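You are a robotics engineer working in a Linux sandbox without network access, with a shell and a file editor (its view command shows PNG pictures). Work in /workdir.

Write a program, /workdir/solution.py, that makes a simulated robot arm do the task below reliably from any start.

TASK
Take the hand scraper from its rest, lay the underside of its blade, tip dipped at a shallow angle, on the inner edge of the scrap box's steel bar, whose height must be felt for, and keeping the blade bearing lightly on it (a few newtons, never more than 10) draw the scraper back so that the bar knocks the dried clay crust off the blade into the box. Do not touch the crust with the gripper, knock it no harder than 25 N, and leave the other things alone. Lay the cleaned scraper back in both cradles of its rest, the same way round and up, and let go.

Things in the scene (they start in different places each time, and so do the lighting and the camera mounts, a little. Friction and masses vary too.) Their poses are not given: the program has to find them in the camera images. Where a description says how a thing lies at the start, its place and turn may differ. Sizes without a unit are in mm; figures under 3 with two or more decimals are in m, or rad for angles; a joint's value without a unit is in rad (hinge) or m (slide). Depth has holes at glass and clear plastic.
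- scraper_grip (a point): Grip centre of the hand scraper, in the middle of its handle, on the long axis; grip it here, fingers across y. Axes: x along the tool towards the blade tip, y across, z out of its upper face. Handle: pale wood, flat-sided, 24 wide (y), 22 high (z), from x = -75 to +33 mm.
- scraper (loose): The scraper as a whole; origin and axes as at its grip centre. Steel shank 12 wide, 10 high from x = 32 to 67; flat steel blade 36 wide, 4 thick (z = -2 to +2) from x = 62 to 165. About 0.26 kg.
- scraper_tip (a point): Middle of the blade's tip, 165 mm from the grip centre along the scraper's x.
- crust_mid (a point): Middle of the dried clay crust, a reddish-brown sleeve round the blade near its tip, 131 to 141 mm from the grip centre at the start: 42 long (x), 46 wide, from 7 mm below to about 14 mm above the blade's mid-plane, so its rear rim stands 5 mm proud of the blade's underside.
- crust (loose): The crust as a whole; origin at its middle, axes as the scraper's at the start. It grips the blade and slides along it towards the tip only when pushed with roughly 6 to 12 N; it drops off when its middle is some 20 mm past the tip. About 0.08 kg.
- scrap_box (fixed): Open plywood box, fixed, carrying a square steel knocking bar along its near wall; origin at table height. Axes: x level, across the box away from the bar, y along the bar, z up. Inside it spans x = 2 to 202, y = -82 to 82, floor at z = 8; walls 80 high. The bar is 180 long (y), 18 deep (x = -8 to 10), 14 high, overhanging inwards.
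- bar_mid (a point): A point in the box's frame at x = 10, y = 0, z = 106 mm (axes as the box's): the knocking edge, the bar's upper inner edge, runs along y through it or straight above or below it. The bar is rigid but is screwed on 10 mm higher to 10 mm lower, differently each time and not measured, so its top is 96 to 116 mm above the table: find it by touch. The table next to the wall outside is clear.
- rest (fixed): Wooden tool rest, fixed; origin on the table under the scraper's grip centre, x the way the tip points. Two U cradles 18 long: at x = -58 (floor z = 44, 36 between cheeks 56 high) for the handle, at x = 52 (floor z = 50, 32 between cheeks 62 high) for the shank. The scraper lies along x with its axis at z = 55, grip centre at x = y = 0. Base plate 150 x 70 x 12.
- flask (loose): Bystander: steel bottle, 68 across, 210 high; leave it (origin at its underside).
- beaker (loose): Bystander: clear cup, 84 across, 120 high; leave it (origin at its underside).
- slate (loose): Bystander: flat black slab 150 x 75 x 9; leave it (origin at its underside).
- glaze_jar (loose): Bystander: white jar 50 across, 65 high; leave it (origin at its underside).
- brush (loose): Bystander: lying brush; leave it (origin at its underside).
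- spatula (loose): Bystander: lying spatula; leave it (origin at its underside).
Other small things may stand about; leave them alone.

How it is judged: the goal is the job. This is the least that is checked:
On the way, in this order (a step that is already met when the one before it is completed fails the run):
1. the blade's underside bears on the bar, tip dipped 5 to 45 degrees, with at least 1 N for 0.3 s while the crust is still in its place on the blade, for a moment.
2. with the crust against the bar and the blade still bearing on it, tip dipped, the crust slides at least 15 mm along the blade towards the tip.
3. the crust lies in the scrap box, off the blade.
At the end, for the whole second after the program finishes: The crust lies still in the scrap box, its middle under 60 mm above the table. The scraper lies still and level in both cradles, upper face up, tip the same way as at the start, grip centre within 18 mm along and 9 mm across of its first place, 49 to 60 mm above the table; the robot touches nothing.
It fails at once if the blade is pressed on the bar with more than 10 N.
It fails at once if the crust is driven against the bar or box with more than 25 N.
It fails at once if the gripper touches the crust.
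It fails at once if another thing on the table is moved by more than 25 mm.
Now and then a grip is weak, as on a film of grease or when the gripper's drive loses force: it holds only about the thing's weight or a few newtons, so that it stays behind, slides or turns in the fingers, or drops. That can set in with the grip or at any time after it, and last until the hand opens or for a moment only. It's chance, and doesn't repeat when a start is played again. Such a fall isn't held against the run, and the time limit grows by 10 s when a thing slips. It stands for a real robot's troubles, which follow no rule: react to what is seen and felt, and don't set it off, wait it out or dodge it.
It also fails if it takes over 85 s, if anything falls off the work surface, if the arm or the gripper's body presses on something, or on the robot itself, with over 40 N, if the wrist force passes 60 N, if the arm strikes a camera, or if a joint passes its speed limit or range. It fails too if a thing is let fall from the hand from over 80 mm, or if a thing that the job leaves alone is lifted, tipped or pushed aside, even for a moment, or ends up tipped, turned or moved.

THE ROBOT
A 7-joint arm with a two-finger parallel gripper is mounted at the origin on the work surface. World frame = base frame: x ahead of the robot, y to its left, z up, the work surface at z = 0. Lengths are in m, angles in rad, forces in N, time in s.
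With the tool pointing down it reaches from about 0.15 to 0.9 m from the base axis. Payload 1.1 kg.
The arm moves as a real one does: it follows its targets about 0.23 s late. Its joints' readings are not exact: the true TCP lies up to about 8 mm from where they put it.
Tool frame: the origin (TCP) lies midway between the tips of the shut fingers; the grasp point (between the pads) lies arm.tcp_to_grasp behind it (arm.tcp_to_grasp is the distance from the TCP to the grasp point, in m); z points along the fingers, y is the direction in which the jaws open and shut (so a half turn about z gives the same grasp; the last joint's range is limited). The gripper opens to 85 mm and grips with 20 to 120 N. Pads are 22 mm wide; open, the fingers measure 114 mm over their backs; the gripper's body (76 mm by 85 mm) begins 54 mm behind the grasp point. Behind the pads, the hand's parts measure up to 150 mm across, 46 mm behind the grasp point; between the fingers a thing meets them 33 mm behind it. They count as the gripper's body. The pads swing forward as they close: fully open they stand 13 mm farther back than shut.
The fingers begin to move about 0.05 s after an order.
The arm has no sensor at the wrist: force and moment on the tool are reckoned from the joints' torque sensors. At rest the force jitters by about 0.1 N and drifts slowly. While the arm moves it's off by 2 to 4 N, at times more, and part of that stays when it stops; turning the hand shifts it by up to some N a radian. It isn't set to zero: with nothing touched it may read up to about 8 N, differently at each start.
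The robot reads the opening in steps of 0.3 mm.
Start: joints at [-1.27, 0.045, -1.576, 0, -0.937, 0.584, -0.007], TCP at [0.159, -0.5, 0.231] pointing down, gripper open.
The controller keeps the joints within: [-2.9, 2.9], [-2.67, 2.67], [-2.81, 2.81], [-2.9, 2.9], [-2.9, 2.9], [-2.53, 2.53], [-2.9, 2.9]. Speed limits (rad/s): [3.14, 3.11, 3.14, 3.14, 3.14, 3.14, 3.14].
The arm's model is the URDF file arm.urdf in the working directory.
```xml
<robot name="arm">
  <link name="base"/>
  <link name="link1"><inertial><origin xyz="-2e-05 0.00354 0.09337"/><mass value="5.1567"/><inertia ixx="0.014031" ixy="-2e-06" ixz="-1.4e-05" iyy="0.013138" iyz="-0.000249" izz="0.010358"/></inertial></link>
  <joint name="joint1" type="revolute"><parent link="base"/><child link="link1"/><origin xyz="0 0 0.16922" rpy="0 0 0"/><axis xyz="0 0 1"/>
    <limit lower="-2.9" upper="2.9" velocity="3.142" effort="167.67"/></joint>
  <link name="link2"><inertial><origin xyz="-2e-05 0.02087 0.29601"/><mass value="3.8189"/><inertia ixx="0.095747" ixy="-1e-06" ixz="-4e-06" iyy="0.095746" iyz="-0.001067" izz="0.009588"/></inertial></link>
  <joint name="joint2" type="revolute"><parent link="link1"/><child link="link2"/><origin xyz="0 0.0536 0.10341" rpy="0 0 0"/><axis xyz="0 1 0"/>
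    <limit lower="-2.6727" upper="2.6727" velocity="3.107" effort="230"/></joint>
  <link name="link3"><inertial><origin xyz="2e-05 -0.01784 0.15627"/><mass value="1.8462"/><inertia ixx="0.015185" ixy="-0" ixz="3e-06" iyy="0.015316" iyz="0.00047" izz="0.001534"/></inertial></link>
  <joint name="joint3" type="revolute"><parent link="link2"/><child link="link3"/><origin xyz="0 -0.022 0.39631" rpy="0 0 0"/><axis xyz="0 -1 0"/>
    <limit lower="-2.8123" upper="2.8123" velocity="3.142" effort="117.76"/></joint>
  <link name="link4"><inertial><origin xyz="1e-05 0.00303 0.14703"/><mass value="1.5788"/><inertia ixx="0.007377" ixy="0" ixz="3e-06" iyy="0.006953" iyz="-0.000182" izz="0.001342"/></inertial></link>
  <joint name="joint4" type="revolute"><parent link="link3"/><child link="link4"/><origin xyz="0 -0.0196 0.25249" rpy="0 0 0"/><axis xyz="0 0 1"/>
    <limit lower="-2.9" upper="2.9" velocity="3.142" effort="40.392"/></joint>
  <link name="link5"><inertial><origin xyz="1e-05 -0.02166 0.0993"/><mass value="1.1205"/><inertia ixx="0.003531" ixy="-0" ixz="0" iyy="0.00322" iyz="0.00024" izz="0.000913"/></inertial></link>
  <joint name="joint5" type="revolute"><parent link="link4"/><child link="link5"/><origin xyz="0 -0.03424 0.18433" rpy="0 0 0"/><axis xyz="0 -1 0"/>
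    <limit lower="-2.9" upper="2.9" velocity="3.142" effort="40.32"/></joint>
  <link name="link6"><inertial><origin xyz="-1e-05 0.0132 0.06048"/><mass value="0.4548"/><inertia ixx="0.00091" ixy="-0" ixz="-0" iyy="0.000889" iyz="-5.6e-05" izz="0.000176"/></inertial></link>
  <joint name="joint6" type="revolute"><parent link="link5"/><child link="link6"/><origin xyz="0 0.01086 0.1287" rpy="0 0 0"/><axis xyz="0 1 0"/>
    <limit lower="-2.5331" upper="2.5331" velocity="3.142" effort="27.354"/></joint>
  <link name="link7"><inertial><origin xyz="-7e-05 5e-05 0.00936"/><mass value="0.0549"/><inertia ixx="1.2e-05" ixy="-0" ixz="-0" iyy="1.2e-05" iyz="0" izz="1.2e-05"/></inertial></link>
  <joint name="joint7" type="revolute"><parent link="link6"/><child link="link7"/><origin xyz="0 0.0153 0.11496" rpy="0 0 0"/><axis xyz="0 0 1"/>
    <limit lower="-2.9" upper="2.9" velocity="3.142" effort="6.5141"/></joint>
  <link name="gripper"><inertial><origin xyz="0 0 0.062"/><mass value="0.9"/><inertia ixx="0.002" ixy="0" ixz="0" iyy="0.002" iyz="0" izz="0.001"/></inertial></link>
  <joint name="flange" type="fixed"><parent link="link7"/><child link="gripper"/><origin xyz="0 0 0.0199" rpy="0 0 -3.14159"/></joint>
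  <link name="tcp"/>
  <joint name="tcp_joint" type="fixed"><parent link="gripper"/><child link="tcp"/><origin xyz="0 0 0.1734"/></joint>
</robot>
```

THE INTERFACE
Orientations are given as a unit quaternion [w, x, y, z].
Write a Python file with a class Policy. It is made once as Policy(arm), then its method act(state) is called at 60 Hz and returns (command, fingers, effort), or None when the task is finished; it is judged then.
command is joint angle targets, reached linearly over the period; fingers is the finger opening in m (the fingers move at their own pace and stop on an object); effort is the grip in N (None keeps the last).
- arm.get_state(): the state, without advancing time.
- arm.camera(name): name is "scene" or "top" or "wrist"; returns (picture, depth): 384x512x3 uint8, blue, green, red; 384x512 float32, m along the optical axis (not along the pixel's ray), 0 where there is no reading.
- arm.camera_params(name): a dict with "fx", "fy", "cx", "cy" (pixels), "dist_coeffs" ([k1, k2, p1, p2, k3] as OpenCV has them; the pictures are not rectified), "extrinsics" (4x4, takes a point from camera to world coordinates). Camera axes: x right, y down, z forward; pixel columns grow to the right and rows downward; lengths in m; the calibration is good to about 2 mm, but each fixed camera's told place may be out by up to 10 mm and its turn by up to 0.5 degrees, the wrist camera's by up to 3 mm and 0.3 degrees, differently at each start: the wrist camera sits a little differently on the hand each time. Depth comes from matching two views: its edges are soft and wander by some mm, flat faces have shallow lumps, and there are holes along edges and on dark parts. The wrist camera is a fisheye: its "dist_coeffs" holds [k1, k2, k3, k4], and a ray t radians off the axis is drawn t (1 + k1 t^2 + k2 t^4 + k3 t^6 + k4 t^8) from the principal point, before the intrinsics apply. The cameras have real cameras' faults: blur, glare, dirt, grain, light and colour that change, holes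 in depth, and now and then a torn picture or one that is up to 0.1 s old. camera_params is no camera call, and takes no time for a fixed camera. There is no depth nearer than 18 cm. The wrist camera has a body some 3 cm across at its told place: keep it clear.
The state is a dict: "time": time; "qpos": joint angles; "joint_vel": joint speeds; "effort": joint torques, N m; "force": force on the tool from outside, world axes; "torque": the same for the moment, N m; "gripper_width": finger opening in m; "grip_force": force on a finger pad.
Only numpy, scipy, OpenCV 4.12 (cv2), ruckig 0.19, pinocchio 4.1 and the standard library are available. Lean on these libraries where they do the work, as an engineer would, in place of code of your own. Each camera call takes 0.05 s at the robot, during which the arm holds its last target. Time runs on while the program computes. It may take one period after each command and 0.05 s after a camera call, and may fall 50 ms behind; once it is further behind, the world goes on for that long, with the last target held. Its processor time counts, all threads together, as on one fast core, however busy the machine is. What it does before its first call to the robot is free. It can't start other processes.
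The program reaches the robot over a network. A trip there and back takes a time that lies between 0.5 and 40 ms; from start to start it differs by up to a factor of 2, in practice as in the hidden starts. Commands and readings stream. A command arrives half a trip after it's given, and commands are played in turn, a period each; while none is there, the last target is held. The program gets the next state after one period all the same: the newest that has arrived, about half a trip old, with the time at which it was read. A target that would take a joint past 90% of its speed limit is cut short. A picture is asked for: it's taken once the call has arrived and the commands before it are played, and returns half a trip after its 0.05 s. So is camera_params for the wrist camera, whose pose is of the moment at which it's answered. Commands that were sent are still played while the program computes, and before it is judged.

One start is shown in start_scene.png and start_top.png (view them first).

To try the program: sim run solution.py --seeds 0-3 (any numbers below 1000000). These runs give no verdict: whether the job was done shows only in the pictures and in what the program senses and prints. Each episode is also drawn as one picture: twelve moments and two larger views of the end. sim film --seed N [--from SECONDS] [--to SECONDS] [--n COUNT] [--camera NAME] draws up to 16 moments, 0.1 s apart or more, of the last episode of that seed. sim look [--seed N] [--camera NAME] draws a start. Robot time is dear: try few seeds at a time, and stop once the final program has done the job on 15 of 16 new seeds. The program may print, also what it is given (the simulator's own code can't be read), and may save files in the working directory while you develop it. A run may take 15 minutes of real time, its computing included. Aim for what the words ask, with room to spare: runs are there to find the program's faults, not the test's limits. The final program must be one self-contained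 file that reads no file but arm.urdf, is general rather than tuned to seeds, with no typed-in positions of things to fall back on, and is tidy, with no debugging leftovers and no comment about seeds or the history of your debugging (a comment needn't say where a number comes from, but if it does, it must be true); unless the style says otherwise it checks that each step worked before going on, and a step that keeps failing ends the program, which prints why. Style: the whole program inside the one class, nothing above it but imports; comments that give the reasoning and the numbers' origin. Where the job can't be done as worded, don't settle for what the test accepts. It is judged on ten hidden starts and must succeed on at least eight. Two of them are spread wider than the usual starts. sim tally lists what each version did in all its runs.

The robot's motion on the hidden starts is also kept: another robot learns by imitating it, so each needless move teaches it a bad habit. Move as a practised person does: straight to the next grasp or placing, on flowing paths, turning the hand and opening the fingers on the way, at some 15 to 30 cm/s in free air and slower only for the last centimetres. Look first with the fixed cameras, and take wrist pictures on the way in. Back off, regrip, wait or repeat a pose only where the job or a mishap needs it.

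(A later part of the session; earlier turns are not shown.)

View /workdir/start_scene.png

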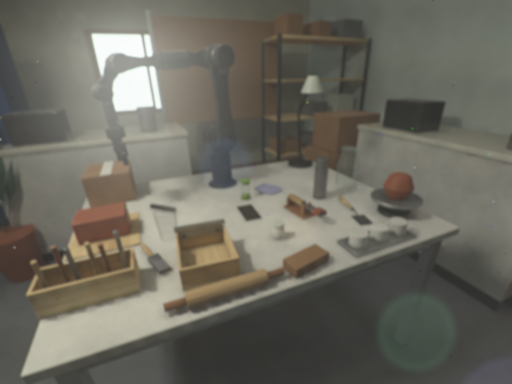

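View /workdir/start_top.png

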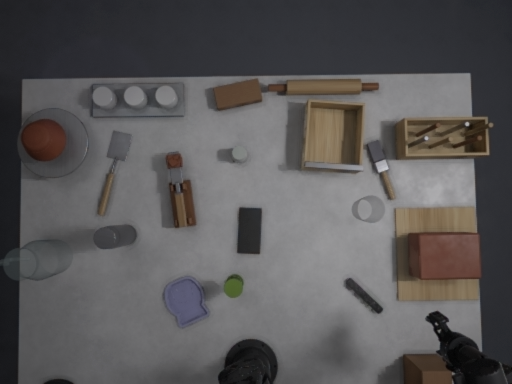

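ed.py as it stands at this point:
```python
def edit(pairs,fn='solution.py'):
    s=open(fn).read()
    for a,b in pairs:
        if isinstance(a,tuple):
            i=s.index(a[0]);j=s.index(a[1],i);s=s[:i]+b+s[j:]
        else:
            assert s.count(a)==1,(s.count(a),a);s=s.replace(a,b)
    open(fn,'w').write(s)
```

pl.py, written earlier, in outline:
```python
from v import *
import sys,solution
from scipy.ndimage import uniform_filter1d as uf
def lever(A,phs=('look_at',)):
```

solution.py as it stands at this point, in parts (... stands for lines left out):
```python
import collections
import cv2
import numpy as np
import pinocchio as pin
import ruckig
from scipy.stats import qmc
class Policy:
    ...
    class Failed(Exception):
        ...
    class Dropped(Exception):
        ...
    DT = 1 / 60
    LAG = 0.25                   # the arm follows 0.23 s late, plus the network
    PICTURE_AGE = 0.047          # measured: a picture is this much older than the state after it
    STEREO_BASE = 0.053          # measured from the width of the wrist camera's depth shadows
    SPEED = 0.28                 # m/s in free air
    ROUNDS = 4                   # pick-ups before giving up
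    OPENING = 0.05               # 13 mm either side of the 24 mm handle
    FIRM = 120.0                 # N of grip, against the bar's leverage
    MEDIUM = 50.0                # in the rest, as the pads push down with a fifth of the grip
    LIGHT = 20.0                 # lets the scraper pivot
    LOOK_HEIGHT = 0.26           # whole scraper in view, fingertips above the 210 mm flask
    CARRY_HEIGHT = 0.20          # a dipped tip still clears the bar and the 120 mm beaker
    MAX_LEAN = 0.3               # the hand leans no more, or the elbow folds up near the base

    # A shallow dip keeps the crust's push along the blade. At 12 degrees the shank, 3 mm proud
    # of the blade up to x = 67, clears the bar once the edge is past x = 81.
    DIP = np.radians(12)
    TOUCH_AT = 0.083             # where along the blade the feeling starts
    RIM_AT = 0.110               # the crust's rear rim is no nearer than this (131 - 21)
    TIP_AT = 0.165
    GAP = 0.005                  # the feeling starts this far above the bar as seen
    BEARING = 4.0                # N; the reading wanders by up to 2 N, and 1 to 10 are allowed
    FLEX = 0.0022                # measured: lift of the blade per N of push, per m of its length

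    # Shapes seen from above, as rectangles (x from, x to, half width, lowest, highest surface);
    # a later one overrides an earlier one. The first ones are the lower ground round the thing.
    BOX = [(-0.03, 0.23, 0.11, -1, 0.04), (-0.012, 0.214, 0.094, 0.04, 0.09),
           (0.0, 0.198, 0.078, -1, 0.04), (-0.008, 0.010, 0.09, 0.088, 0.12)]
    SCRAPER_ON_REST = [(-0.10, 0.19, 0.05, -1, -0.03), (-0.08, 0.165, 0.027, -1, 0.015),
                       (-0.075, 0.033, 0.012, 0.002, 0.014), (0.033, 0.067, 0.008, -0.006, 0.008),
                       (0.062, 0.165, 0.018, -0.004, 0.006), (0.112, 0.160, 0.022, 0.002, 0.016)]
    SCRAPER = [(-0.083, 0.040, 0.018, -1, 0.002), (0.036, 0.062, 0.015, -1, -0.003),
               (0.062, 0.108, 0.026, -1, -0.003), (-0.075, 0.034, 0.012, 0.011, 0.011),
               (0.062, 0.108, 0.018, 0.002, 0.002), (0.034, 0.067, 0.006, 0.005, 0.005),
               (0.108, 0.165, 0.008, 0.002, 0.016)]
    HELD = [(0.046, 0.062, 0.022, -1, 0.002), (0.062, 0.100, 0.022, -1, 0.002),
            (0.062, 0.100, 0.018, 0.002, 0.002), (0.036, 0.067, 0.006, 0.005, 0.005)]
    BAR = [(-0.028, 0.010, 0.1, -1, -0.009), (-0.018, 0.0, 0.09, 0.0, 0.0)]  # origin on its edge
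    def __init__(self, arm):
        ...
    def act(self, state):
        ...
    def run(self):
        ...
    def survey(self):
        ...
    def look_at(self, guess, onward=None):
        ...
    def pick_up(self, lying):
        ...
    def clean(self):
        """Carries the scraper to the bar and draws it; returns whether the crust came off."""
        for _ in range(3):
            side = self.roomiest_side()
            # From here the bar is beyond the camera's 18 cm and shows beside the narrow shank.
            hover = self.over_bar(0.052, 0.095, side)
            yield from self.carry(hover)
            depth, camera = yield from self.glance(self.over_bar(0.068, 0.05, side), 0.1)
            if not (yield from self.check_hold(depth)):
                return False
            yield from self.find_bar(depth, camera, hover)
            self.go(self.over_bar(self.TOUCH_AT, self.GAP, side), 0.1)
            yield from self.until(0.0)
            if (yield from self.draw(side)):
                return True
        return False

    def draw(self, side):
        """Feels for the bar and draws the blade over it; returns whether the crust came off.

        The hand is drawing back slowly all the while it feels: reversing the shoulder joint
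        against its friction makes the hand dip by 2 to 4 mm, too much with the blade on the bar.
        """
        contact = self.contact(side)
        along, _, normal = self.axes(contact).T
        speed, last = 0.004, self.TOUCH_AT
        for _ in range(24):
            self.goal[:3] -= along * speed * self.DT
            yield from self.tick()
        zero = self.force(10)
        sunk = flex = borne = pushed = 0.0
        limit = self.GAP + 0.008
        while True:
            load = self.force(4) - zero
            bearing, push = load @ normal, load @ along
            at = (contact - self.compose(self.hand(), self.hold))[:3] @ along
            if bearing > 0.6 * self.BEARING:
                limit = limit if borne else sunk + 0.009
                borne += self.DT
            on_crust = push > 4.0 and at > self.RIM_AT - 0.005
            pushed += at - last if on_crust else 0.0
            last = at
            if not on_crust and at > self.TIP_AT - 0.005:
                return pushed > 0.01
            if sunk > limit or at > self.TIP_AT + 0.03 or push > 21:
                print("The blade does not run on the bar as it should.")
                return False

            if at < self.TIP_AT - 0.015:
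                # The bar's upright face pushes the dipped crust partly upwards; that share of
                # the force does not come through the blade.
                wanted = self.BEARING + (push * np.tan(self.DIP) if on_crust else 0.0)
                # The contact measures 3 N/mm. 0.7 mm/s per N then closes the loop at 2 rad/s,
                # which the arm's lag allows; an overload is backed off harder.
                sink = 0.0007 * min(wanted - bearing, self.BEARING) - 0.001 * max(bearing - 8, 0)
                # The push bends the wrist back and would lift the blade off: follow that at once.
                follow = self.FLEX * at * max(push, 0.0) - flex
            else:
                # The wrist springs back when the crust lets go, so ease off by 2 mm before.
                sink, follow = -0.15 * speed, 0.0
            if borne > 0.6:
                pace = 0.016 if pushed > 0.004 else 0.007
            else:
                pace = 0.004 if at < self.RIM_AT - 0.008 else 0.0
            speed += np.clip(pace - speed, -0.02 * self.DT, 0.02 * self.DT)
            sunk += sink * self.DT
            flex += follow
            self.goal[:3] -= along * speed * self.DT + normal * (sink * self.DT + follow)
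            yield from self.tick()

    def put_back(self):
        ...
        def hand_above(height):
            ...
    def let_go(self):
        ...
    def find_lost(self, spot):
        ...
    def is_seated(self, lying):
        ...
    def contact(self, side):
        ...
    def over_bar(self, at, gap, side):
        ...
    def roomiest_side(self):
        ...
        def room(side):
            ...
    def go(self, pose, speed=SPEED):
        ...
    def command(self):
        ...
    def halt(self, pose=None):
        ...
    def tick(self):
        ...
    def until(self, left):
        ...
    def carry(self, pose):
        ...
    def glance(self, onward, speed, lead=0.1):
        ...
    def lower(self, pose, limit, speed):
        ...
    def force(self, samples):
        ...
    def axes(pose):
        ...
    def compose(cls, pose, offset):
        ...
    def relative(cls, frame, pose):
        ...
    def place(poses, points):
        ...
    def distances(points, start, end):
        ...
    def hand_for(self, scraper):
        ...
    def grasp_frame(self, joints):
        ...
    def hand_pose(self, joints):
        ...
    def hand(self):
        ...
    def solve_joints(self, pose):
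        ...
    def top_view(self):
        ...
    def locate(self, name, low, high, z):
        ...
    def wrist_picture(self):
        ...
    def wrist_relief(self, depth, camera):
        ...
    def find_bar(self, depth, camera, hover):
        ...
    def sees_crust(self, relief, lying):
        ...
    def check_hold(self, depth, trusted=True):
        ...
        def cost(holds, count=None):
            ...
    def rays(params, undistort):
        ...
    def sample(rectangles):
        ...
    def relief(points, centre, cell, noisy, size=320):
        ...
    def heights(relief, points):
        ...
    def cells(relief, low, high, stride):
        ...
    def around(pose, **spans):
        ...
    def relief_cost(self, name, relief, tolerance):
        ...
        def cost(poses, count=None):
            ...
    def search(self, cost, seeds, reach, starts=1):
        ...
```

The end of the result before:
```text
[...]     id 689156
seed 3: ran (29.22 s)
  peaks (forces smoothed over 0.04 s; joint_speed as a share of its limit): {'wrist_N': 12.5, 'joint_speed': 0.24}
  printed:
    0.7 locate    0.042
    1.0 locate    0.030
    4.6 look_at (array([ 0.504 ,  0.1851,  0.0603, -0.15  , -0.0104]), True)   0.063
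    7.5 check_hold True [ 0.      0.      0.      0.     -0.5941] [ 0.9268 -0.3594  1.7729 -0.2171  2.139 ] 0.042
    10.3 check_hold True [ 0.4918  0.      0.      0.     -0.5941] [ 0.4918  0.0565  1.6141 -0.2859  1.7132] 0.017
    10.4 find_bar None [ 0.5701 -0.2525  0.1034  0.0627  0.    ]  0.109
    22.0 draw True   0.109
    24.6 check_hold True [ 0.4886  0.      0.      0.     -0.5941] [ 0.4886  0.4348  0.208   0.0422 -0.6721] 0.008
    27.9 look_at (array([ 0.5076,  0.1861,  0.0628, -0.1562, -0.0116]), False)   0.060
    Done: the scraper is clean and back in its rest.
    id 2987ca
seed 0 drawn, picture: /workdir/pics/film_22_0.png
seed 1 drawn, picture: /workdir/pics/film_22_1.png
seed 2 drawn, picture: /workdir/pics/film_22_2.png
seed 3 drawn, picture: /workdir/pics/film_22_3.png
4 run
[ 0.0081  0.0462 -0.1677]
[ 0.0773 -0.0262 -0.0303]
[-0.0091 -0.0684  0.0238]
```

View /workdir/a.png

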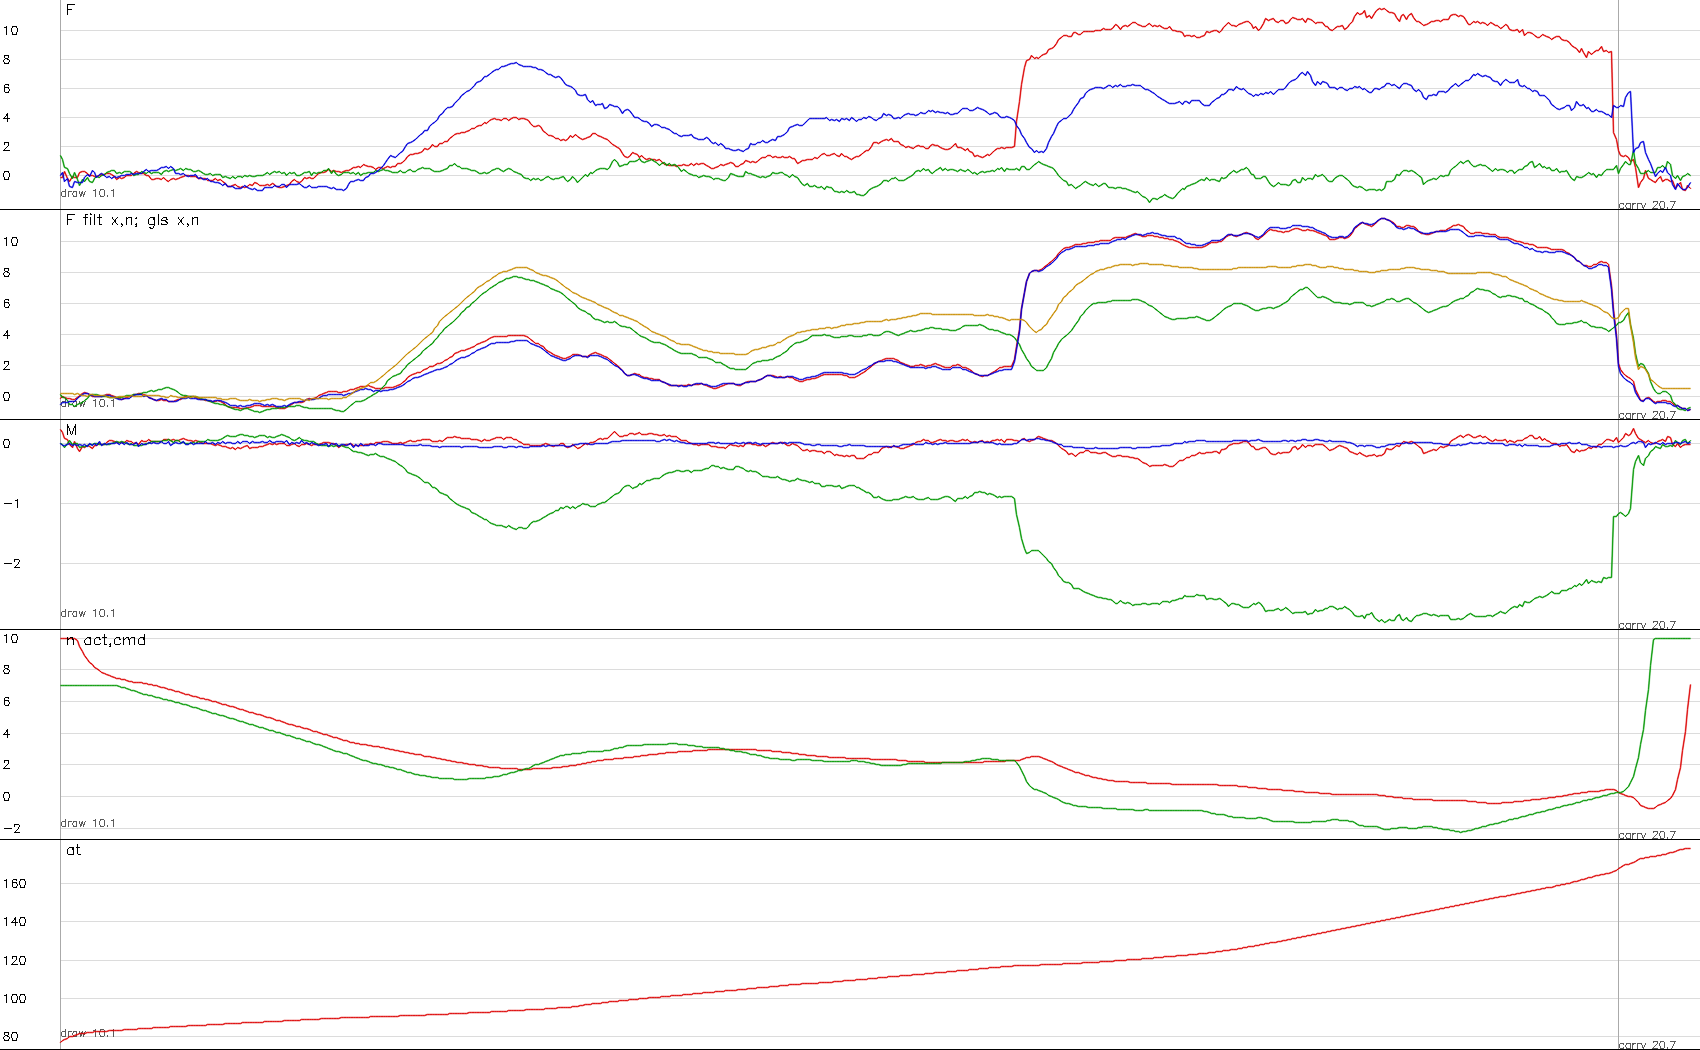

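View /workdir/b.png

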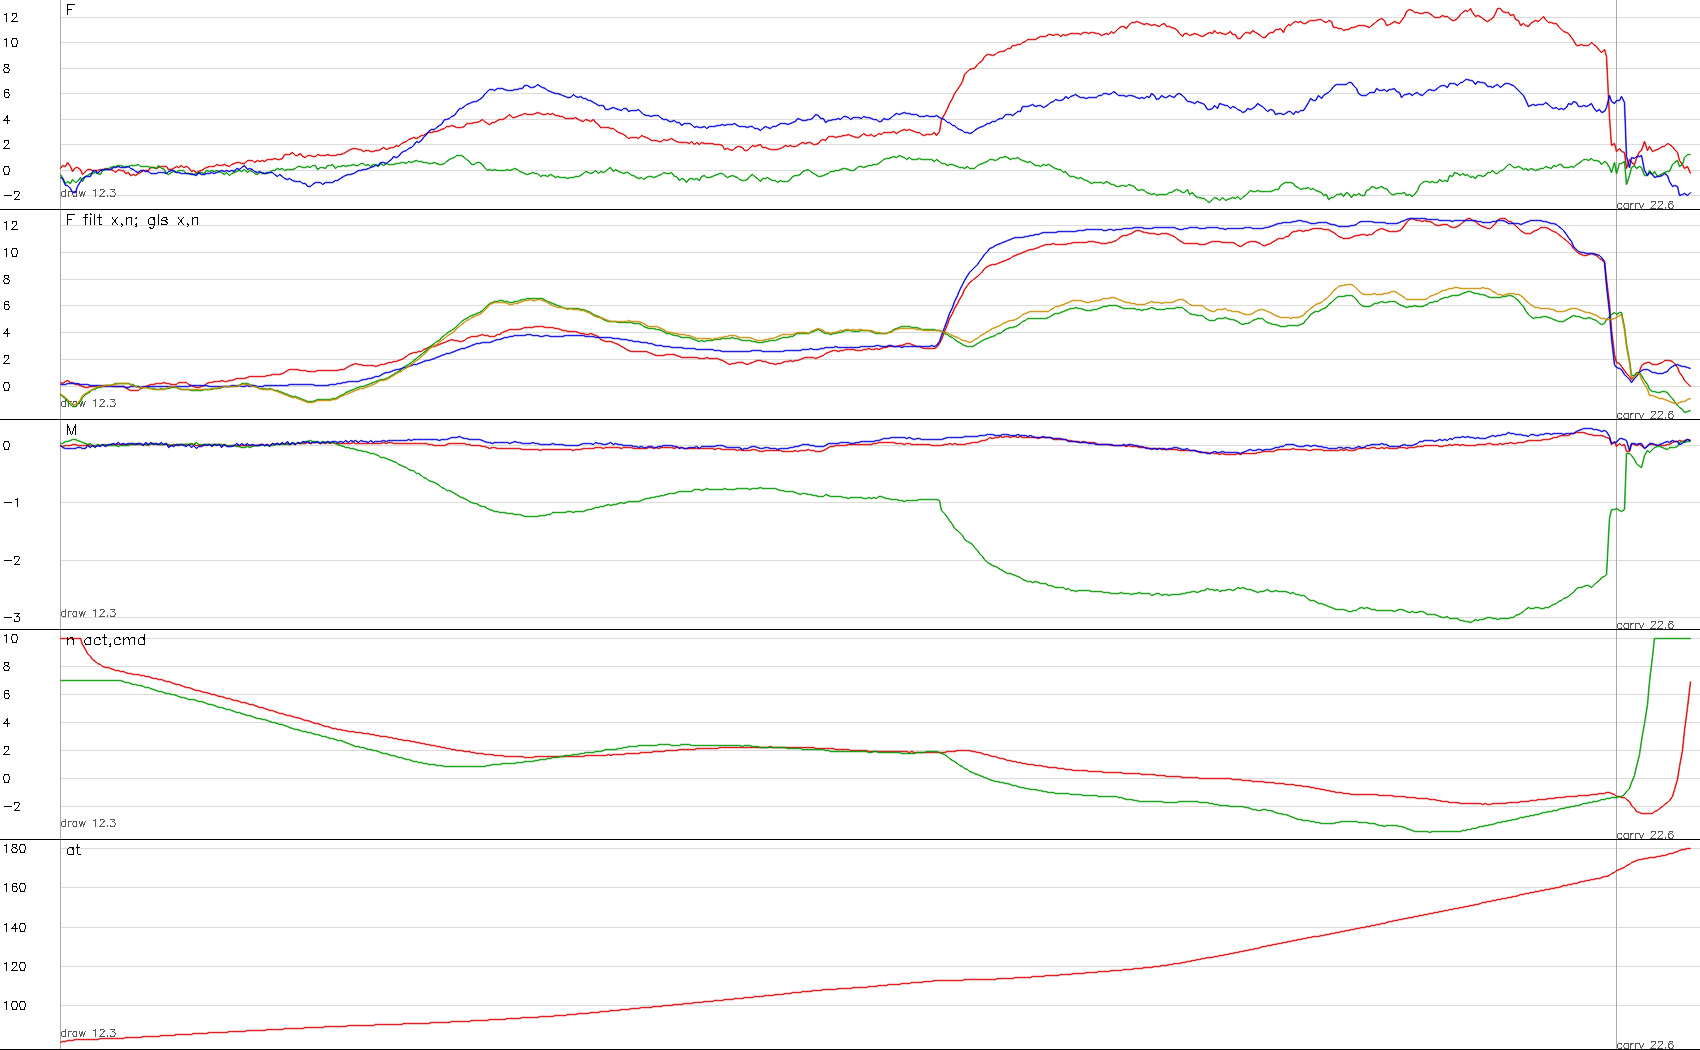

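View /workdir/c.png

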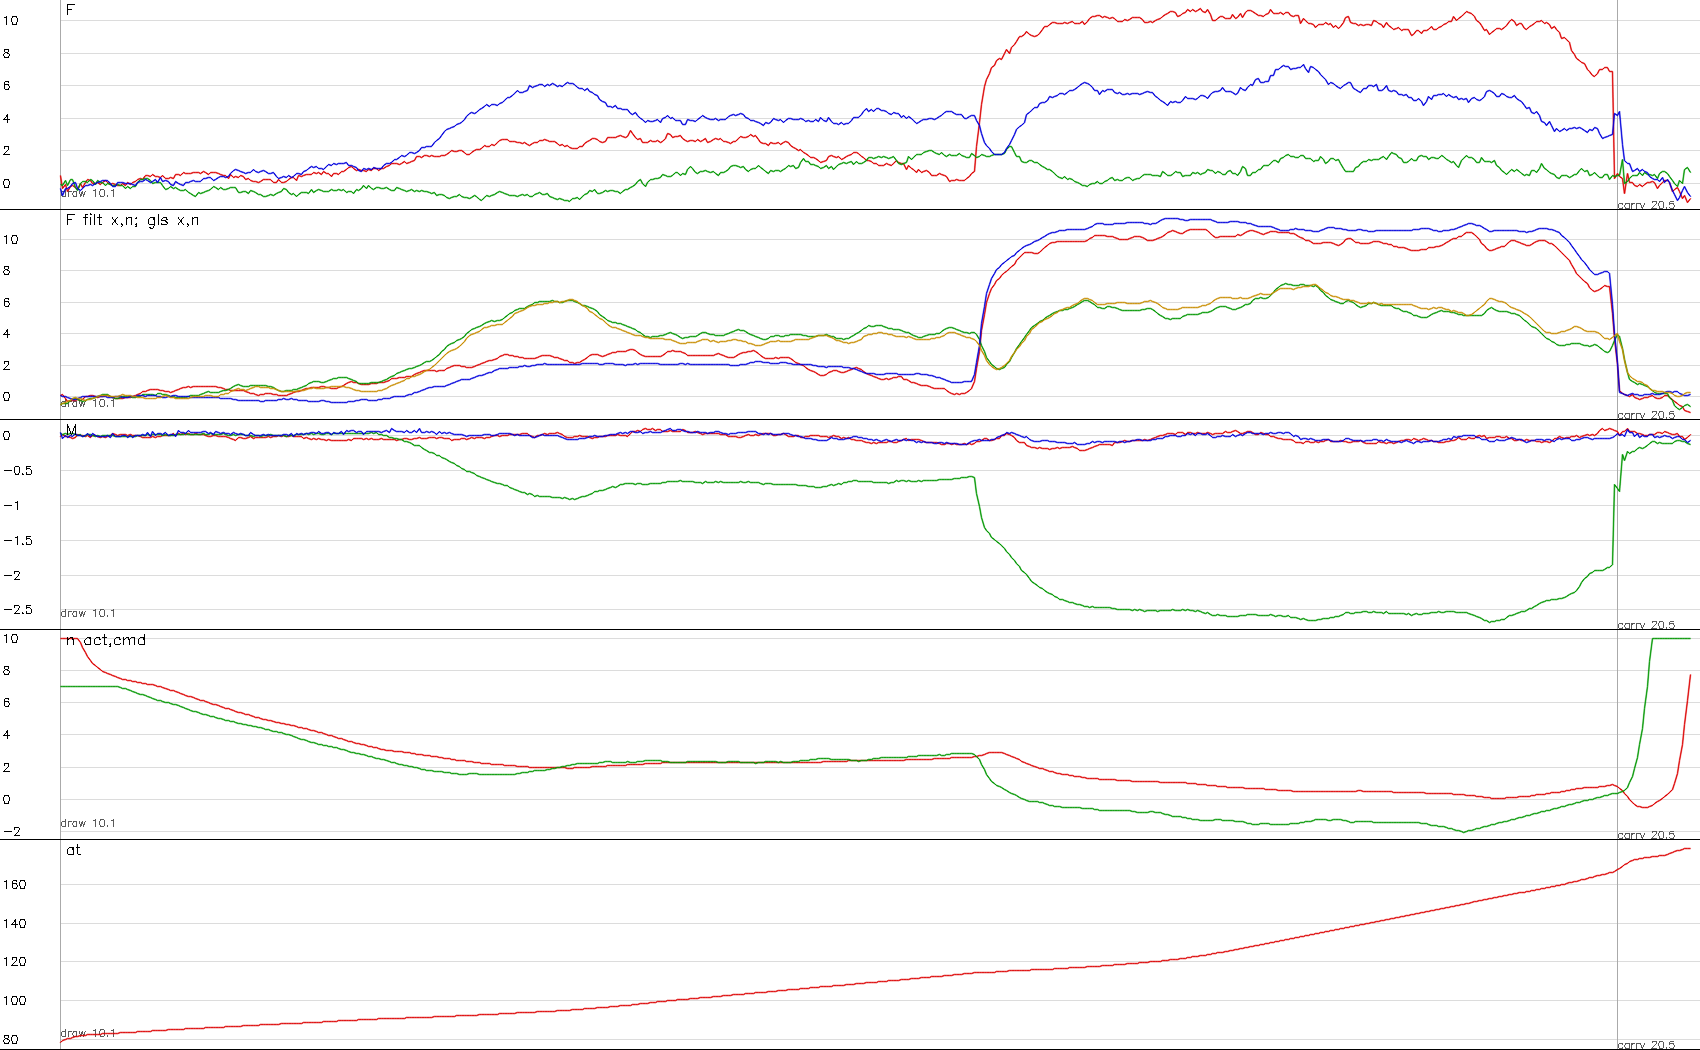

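```bash
cd /workdir; python3 - <<'E'
from ed import edit
edit([
("BEARING = 4.0                # N; the reading wanders by up to 2 N,","BEARING = 3.5                # N; the reading wanders by about 2 N,"),
("over_bar(0.052, 0.095","over_bar(0.045, 0.095"),
("FLEX = 0.0022 ","FLEX = 0.0021 "),
(("            if at < self.TIP_AT - 0.015:","            else:\n                # The wrist springs"),'''            if at < self.TIP_AT - 0.015:
                # Up to 3 N of the push is the blade's own friction and the reading's wander.
                knock = max(push - 3.0, 0.0) if at > self.RIM_AT - 0.005 else 0.0
                # The bar's upright face pushes the dipped crust partly upwards; that share of
                # the force does not come through the blade.
                wanted = self.BEARING + knock * np.tan(self.DIP)
                # The contact measures about 3 N/mm. 0.5 mm/s per N then closes the loop at
                # 1.5 rad/s, which the arm's lag allows; an overload is backed off harder.
                sink = 0.0005 * min(wanted - bearing, self.BEARING) - 0.001 * max(bearing - 7, 0)
                # The knock bends the wrist back and would lift the blade off: follow it at once.
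                # The longer the lever, the more the bearing force bends it too (measured).
                follow = self.FLEX * at * knock - flex
                sink += 0.02 * speed if borne else 0.0
'''),
("pace = 0.004 if at <","pace = 0.003 if at <"),("speed, last = 0.004,","speed, last = 0.003,"),
("GAP = 0.005 ","GAP = 0.006 "),
("0.016 if pushed > 0.004 else 0.007","0.016 if pushed > 0.003 else 0.008"),
])
E
cat > st.py <<'E'
from pl import *
import glob,os
fs=sorted(glob.glob('data/r_*.pkl'),key=os.path.getmtime)[-int(sys.argv[1]):]
pan=[]
for fn in fs:
    h=fn[7:13];e,A=load(h,'r')
    for j in range(len(e['info'].get('draws',[]))):
        k,f,m,p,cm,at,est,r=drawdata(e,A,j);ff=uf(f,3,axis=0)
        pre=at<.108;on=(est[:,0]>6)&(at>.108)&(at<.165)
        if not on.any():print(h,'no crust',at.max());continue
        nb=est[:,2]-(est[:,0]-.4*est[:,2]).clip(0)*.21*on
        i=np.argmax(est[:,2]>1.5);t=A['time'][k]
        print(h,'side %.3f touch at %.0f n %.1f | pre peak %.1f/%.1f >1N %.1fs| rim %.0f end %.0f push %.1f n max %.1f/%.1f blade p10 %.1f med %.1f  mm>1N %.0f  chat %.2f T %.1f'%(e['info']['draws'][j][3],at[i]*1e3,p[i,2]*1e3,ff[pre,2].max(),est[pre,2].max(),(est[pre,2]>1).sum()/60,at[on][0]*1e3,at[on][-1]*1e3,ff[:,0].max(),ff[:,2].max(),est[:,2].max(),np.percentile(nb[on],10),np.median(nb[on]),(np.gradient(at)[on&(nb>1)]).sum()*1e3,np.abs(f-ff)[40:-40,2].max(),t[-1]-t[0]))
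        plot(t,[(h,np.c_[ff[:,[0,2]],est[:,[0,2]]])],W=800,Hh=200,fn='t.png');pan.append(cv2.imread('t.png'))
if len(pan)%2:pan.append(pan[0]*0)
cv2.imwrite('a.png',np.vstack([np.hstack(pan[i:i+2]) for i in range(0,len(pan),2)]))
E
cat solution.py wrap.txt > dev.py; sim run dev.py --seeds 4-11 | grep -v -e locate -e drawn -e printed; python3 st.py 8
```

View /workdir/a.png

```text
seed 4: ran (27.76 s)
  peaks (forces smoothed over 0.04 s; joint_speed as a share of its limit): {'wrist_N': 10.89, 'joint_speed': 0.19}
    3.8 look_at (array([ 0.5582, -0.1293,  0.0575, -0.1347, -0.0127]), True)   0.066
    6.7 check_hold True [ 0.      0.      0.      0.     -0.7268] [-1.4437  0.6756 -2.1949 -0.4003 -0.3675] 0.041
    9.0 check_hold True [-1.0514  0.      0.      0.     -0.7268] [-1.0514  0.5594 -1.6266 -0.1791 -0.4454] 0.011
    9.2 find_bar None [ 0.5615  0.1675  0.1084 -0.1876  0.    ]  0.111
    20.9 draw True   0.111
    23.1 check_hold True [-1.0331  0.      0.      0.     -0.7268] [-1.0331  0.9638 -0.4686 -0.0541 -0.4775] 0.012
    26.4 look_at (array([ 0.5624, -0.1289,  0.0576, -0.1366, -0.0106]), False)   0.059
    Done: the scraper is clean and back in its rest.
    id c5781e
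seed 5: ran (30.54 s)
  peaks (forces smoothed over 0.04 s; joint_speed as a share of its limit): {'wrist_N': 10.58, 'joint_speed': 0.28}
    4.9 look_at (array([ 0.4581,  0.3275,  0.0587, -0.2079, -0.0104]), True)   0.051
    7.8 check_hold True [ 0.      0.      0.      0.     -0.5959] [-1.4336 -0.2814  0.8088 -0.2945  1.8742] 0.039
    11.1 check_hold True [-1.1055  0.      0.      0.     -0.5959] [-1.1055 -0.7782  0.9118  0.3577  1.6746] 0.017
    11.2 find_bar None [ 0.6037 -0.2403  0.1188 -0.0885  0.    ]  0.107
    23.1 draw True   0.107
    25.9 check_hold True [-1.1106  0.      0.      0.     -0.5959] [-1.1106 -0.1012 -0.7018 -0.0296 -0.332 ] 0.009
    29.2 look_at (array([ 0.4634,  0.327 ,  0.0592, -0.2056, -0.0085]), False)   0.057
    Done: the scraper is clean and back in its rest.
    id 94da43
seed 6: ran (27.46 s)
  peaks (forces smoothed over 0.04 s; joint_speed as a share of its limit): {'wrist_N': 12.6, 'joint_speed': 0.2}
    3.7 look_at (array([ 0.5116, -0.1253,  0.0613, -0.0601, -0.0127]), True)   0.065
    6.6 check_hold True [ 0.      0.      0.      0.     -0.7258] [-0.4188 -0.3746 -1.1698 -0.0258 -0.2963] 0.035
    9.2 check_hold True [-0.1866  0.      0.      0.     -0.7258] [-0.1866 -0.3316 -0.505   0.0768 -0.3129] 0.012
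    9.4 find_bar None [ 0.4477  0.242   0.1037 -0.0472  0.    ]  0.112
    20.3 draw True   0.112
    22.8 check_hold True [-0.128   0.      0.      0.     -0.7258] [-0.128  -0.104  -0.045   0.0674 -1.299 ] 0.009
    26.1 look_at (array([ 0.5153, -0.1261,  0.0616, -0.0603, -0.0111]), False)   0.050
    Done: the scraper is clean and back in its rest.
    id e090f2
seed 7: ran (29.29 s)
  peaks (forces smoothed over 0.04 s; joint_speed as a share of its limit): {'wrist_N': 12.89, 'joint_speed': 0.22}
    4.5 look_at (array([ 0.5858,  0.1227,  0.0601,  0.1814, -0.011 ]), True)   0.064
    7.5 check_hold True [ 0.      0.      0.      0.     -0.6312] [-0.34    1.0251  0.3684 -0.0514  0.964 ] 0.046
    10.2 check_hold True [-0.8213  0.      0.      0.     -0.6312] [-0.8213  1.0475 -1.3063 -0.0045 -0.5004] 0.011
    10.3 find_bar None [ 0.4937 -0.2626  0.1096 -0.1115  0.    ]  0.098
    22.1 draw True   0.098
    24.7 check_hold True [-1.1179  0.      0.      0.     -0.6312] [-1.1179  1.2306  1.7478  0.4564  1.4055] 0.029
    28.0 look_at (array([ 0.5898,  0.1249,  0.0603,  0.1779, -0.0087]), False)   0.056
    Done: the scraper is clean and back in its rest.
    id 4bd7e3
seed 8: ran (27.27 s)
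  peaks (forces smoothed over 0.04 s; joint_speed as a share of its limit): {'wrist_N': 12.3, 'joint_speed': 0.2}
    3.2 look_at (array([ 0.4573, -0.2277,  0.0602, -0.0372, -0.0138]), True)   0.057
    6.1 check_hold True [ 0.     0.     0.     0.    -0.789] [-0.2616  1.324  -1.8041 -0.3165 -0.0946] 0.041
    9.1 check_hold True [-0.0902  0.      0.      0.     -0.789 ] [-0.0902  1.1591  1.3641  0.0404  1.9966] 0.016
    9.2 find_bar None [0.5569 0.2634 0.1107 0.1686 0.    ]  0.104
    20.1 draw True   0.104
    22.7 check_hold True [-0.2896  0.      0.      0.     -0.789 ] [-0.2896  1.5943 -0.189  -0.0444 -0.6326] 0.009
    25.9 look_at (array([ 0.4604, -0.2264,  0.0604, -0.0379, -0.0109]), False)   0.064
    Done: the scraper is clean and back in its rest.
    id d067ce
seed 9: ran (30.46 s)
  peaks (forces smoothed over 0.04 s; joint_speed as a share of its limit): {'wrist_N': 10.21, 'joint_speed': 0.25}
    4.8 look_at (array([ 0.5101,  0.2443,  0.0613,  0.2339, -0.0181]), True)   0.059
    7.7 check_hold True [ 0.      0.      0.      0.     -1.0384] [-1.8505 -0.6777  0.7512  0.0502  1.7731] 0.035
    10.8 check_hold True [-1.712   0.      0.      0.     -1.0384] [-1.712  -0.4383  0.8749 -0.0046  1.6061] 0.012
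    10.9 find_bar None [ 0.4481 -0.2518  0.1099  0.1603  0.    ]  0.112
    22.8 draw True   0.112
    25.8 check_hold True [-1.5718  0.      0.      0.     -1.0384] [-1.5718 -0.2302 -1.4196 -0.0605 -0.9074] 0.010
    29.1 look_at (array([ 0.5151,  0.2455,  0.0615,  0.2343, -0.0159]), False)   0.063
    Done: the scraper is clean and back in its rest.
    id f9aa40
seed 10: ran (27.15 s)
  peaks (forces smoothed over 0.04 s; joint_speed as a share of its limit): {'wrist_N': 11.04, 'joint_speed': 0.27}
    3.6 look_at (array([ 0.4837, -0.1324,  0.0573,  0.1991, -0.0119]), True)   0.056
    6.6 check_hold True [ 0.     0.     0.     0.    -0.682] [ 0.2291  1.8075  0.1181 -0.3959  0.6572] 0.044
    8.8 check_hold True [ 0.2094  0.      0.      0.     -0.682 ] [ 0.2094  1.8317  1.7491 -0.2092  1.7393] 0.020
    8.9 find_bar None [ 0.6025  0.1136  0.1179 -0.1488  0.    ]  0.118
    20.6 draw True   0.118
    22.5 check_hold True [ 0.0441  0.      0.      0.     -0.682 ] [ 0.0441  2.4263  0.2102  0.0046 -0.6661] 0.010
    25.8 look_at (array([ 0.4874, -0.129 ,  0.0577,  0.201 , -0.0106]), False)   0.055
    Done: the scraper is clean and back in its rest.
    id 9aec15
seed 11: ran (26.6 s)
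  peaks (forces smoothed over 0.04 s; joint_speed as a share of its limit): {'wrist_N': 12.03, 'joint_speed': 0.27}
    3.6 look_at (array([ 0.433 , -0.055 ,  0.0578, -0.1653, -0.0124]), True)   0.059
    6.5 check_hold True [ 0.      0.      0.      0.     -0.7108] [-1.9686  0.0677 -1.8173  0.0041 -0.5407] 0.045
    8.5 check_hold True [-1.858   0.      0.      0.     -0.7108] [-1.858   0.1335 -0.5216  0.0171 -0.2305] 0.012
    8.6 find_bar None [ 0.5855  0.0938  0.112  -0.2085  0.    ]  0.107
    20.4 draw True   0.107
    22.0 check_hold True [-1.9621  0.      0.      0.     -0.7108] [-1.9621  0.1192  0.3661 -0.0113 -0.6806] 0.010
    25.3 look_at (array([ 0.4367, -0.0564,  0.058 , -0.1669, -0.0143]), False)   0.054
    Done: the scraper is clean and back in its rest.
    id 57a48c
8 run
e090f2 side 0.000 touch at 92 n 3.8 | pre peak 5.4/5.9 >1N 2.9s| rim 118 end 165 push 13.4 n max 6.5/7.2 blade p10 3.5 med 4.7  mm>1N 47  chat 0.21 T 10.6
4bd7e3 side 0.000 touch at 93 n 3.3 | pre peak 5.1/5.6 >1N 2.8s| rim 115 end 165 push 12.1 n max 6.0/7.7 blade p10 3.4 med 4.7  mm>1N 50  chat 0.25 T 11.6
c5781e side 0.000 touch at 92 n 3.8 | pre peak 4.9/4.3 >1N 2.7s| rim 119 end 165 push 11.8 n max 5.6/6.1 blade p10 2.4 med 4.0  mm>1N 46  chat 0.31 T 11.5
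94da43 side 0.000 touch at 92 n 3.5 | pre peak 6.1/5.8 >1N 2.8s| rim 119 end 165 push 10.6 n max 6.1/5.8 blade p10 2.2 med 3.4  mm>1N 46  chat 0.22 T 11.6
d067ce side 0.000 touch at 93 n 3.4 | pre peak 5.3/4.5 >1N 2.6s| rim 118 end 165 push 12.3 n max 5.4/5.5 blade p10 1.6 med 2.6  mm>1N 45  chat 0.19 T 10.6
57a48c side 0.000 touch at 94 n 2.8 | pre peak 6.4/6.0 >1N 2.6s| rim 111 end 165 push 13.6 n max 6.4/6.0 blade p10 0.7 med 2.0  mm>1N 49  chat 0.18 T 11.6
9aec15 side 0.000 touch at 93 n 3.3 | pre peak 4.8/4.0 >1N 2.6s| rim 118 end 165 push 10.6 n max 5.5/6.0 blade p10 2.6 med 3.5  mm>1N 47  chat 0.19 T 11.5
f9aa40 side 0.000 touch at 92 n 3.9 | pre peak 5.2/4.2 >1N 2.6s| rim 121 end 165 push 10.0 n max 5.6/4.5 blade p10 1.3 med 2.4  mm>1N 43  chat 0.27 T 11.7
```

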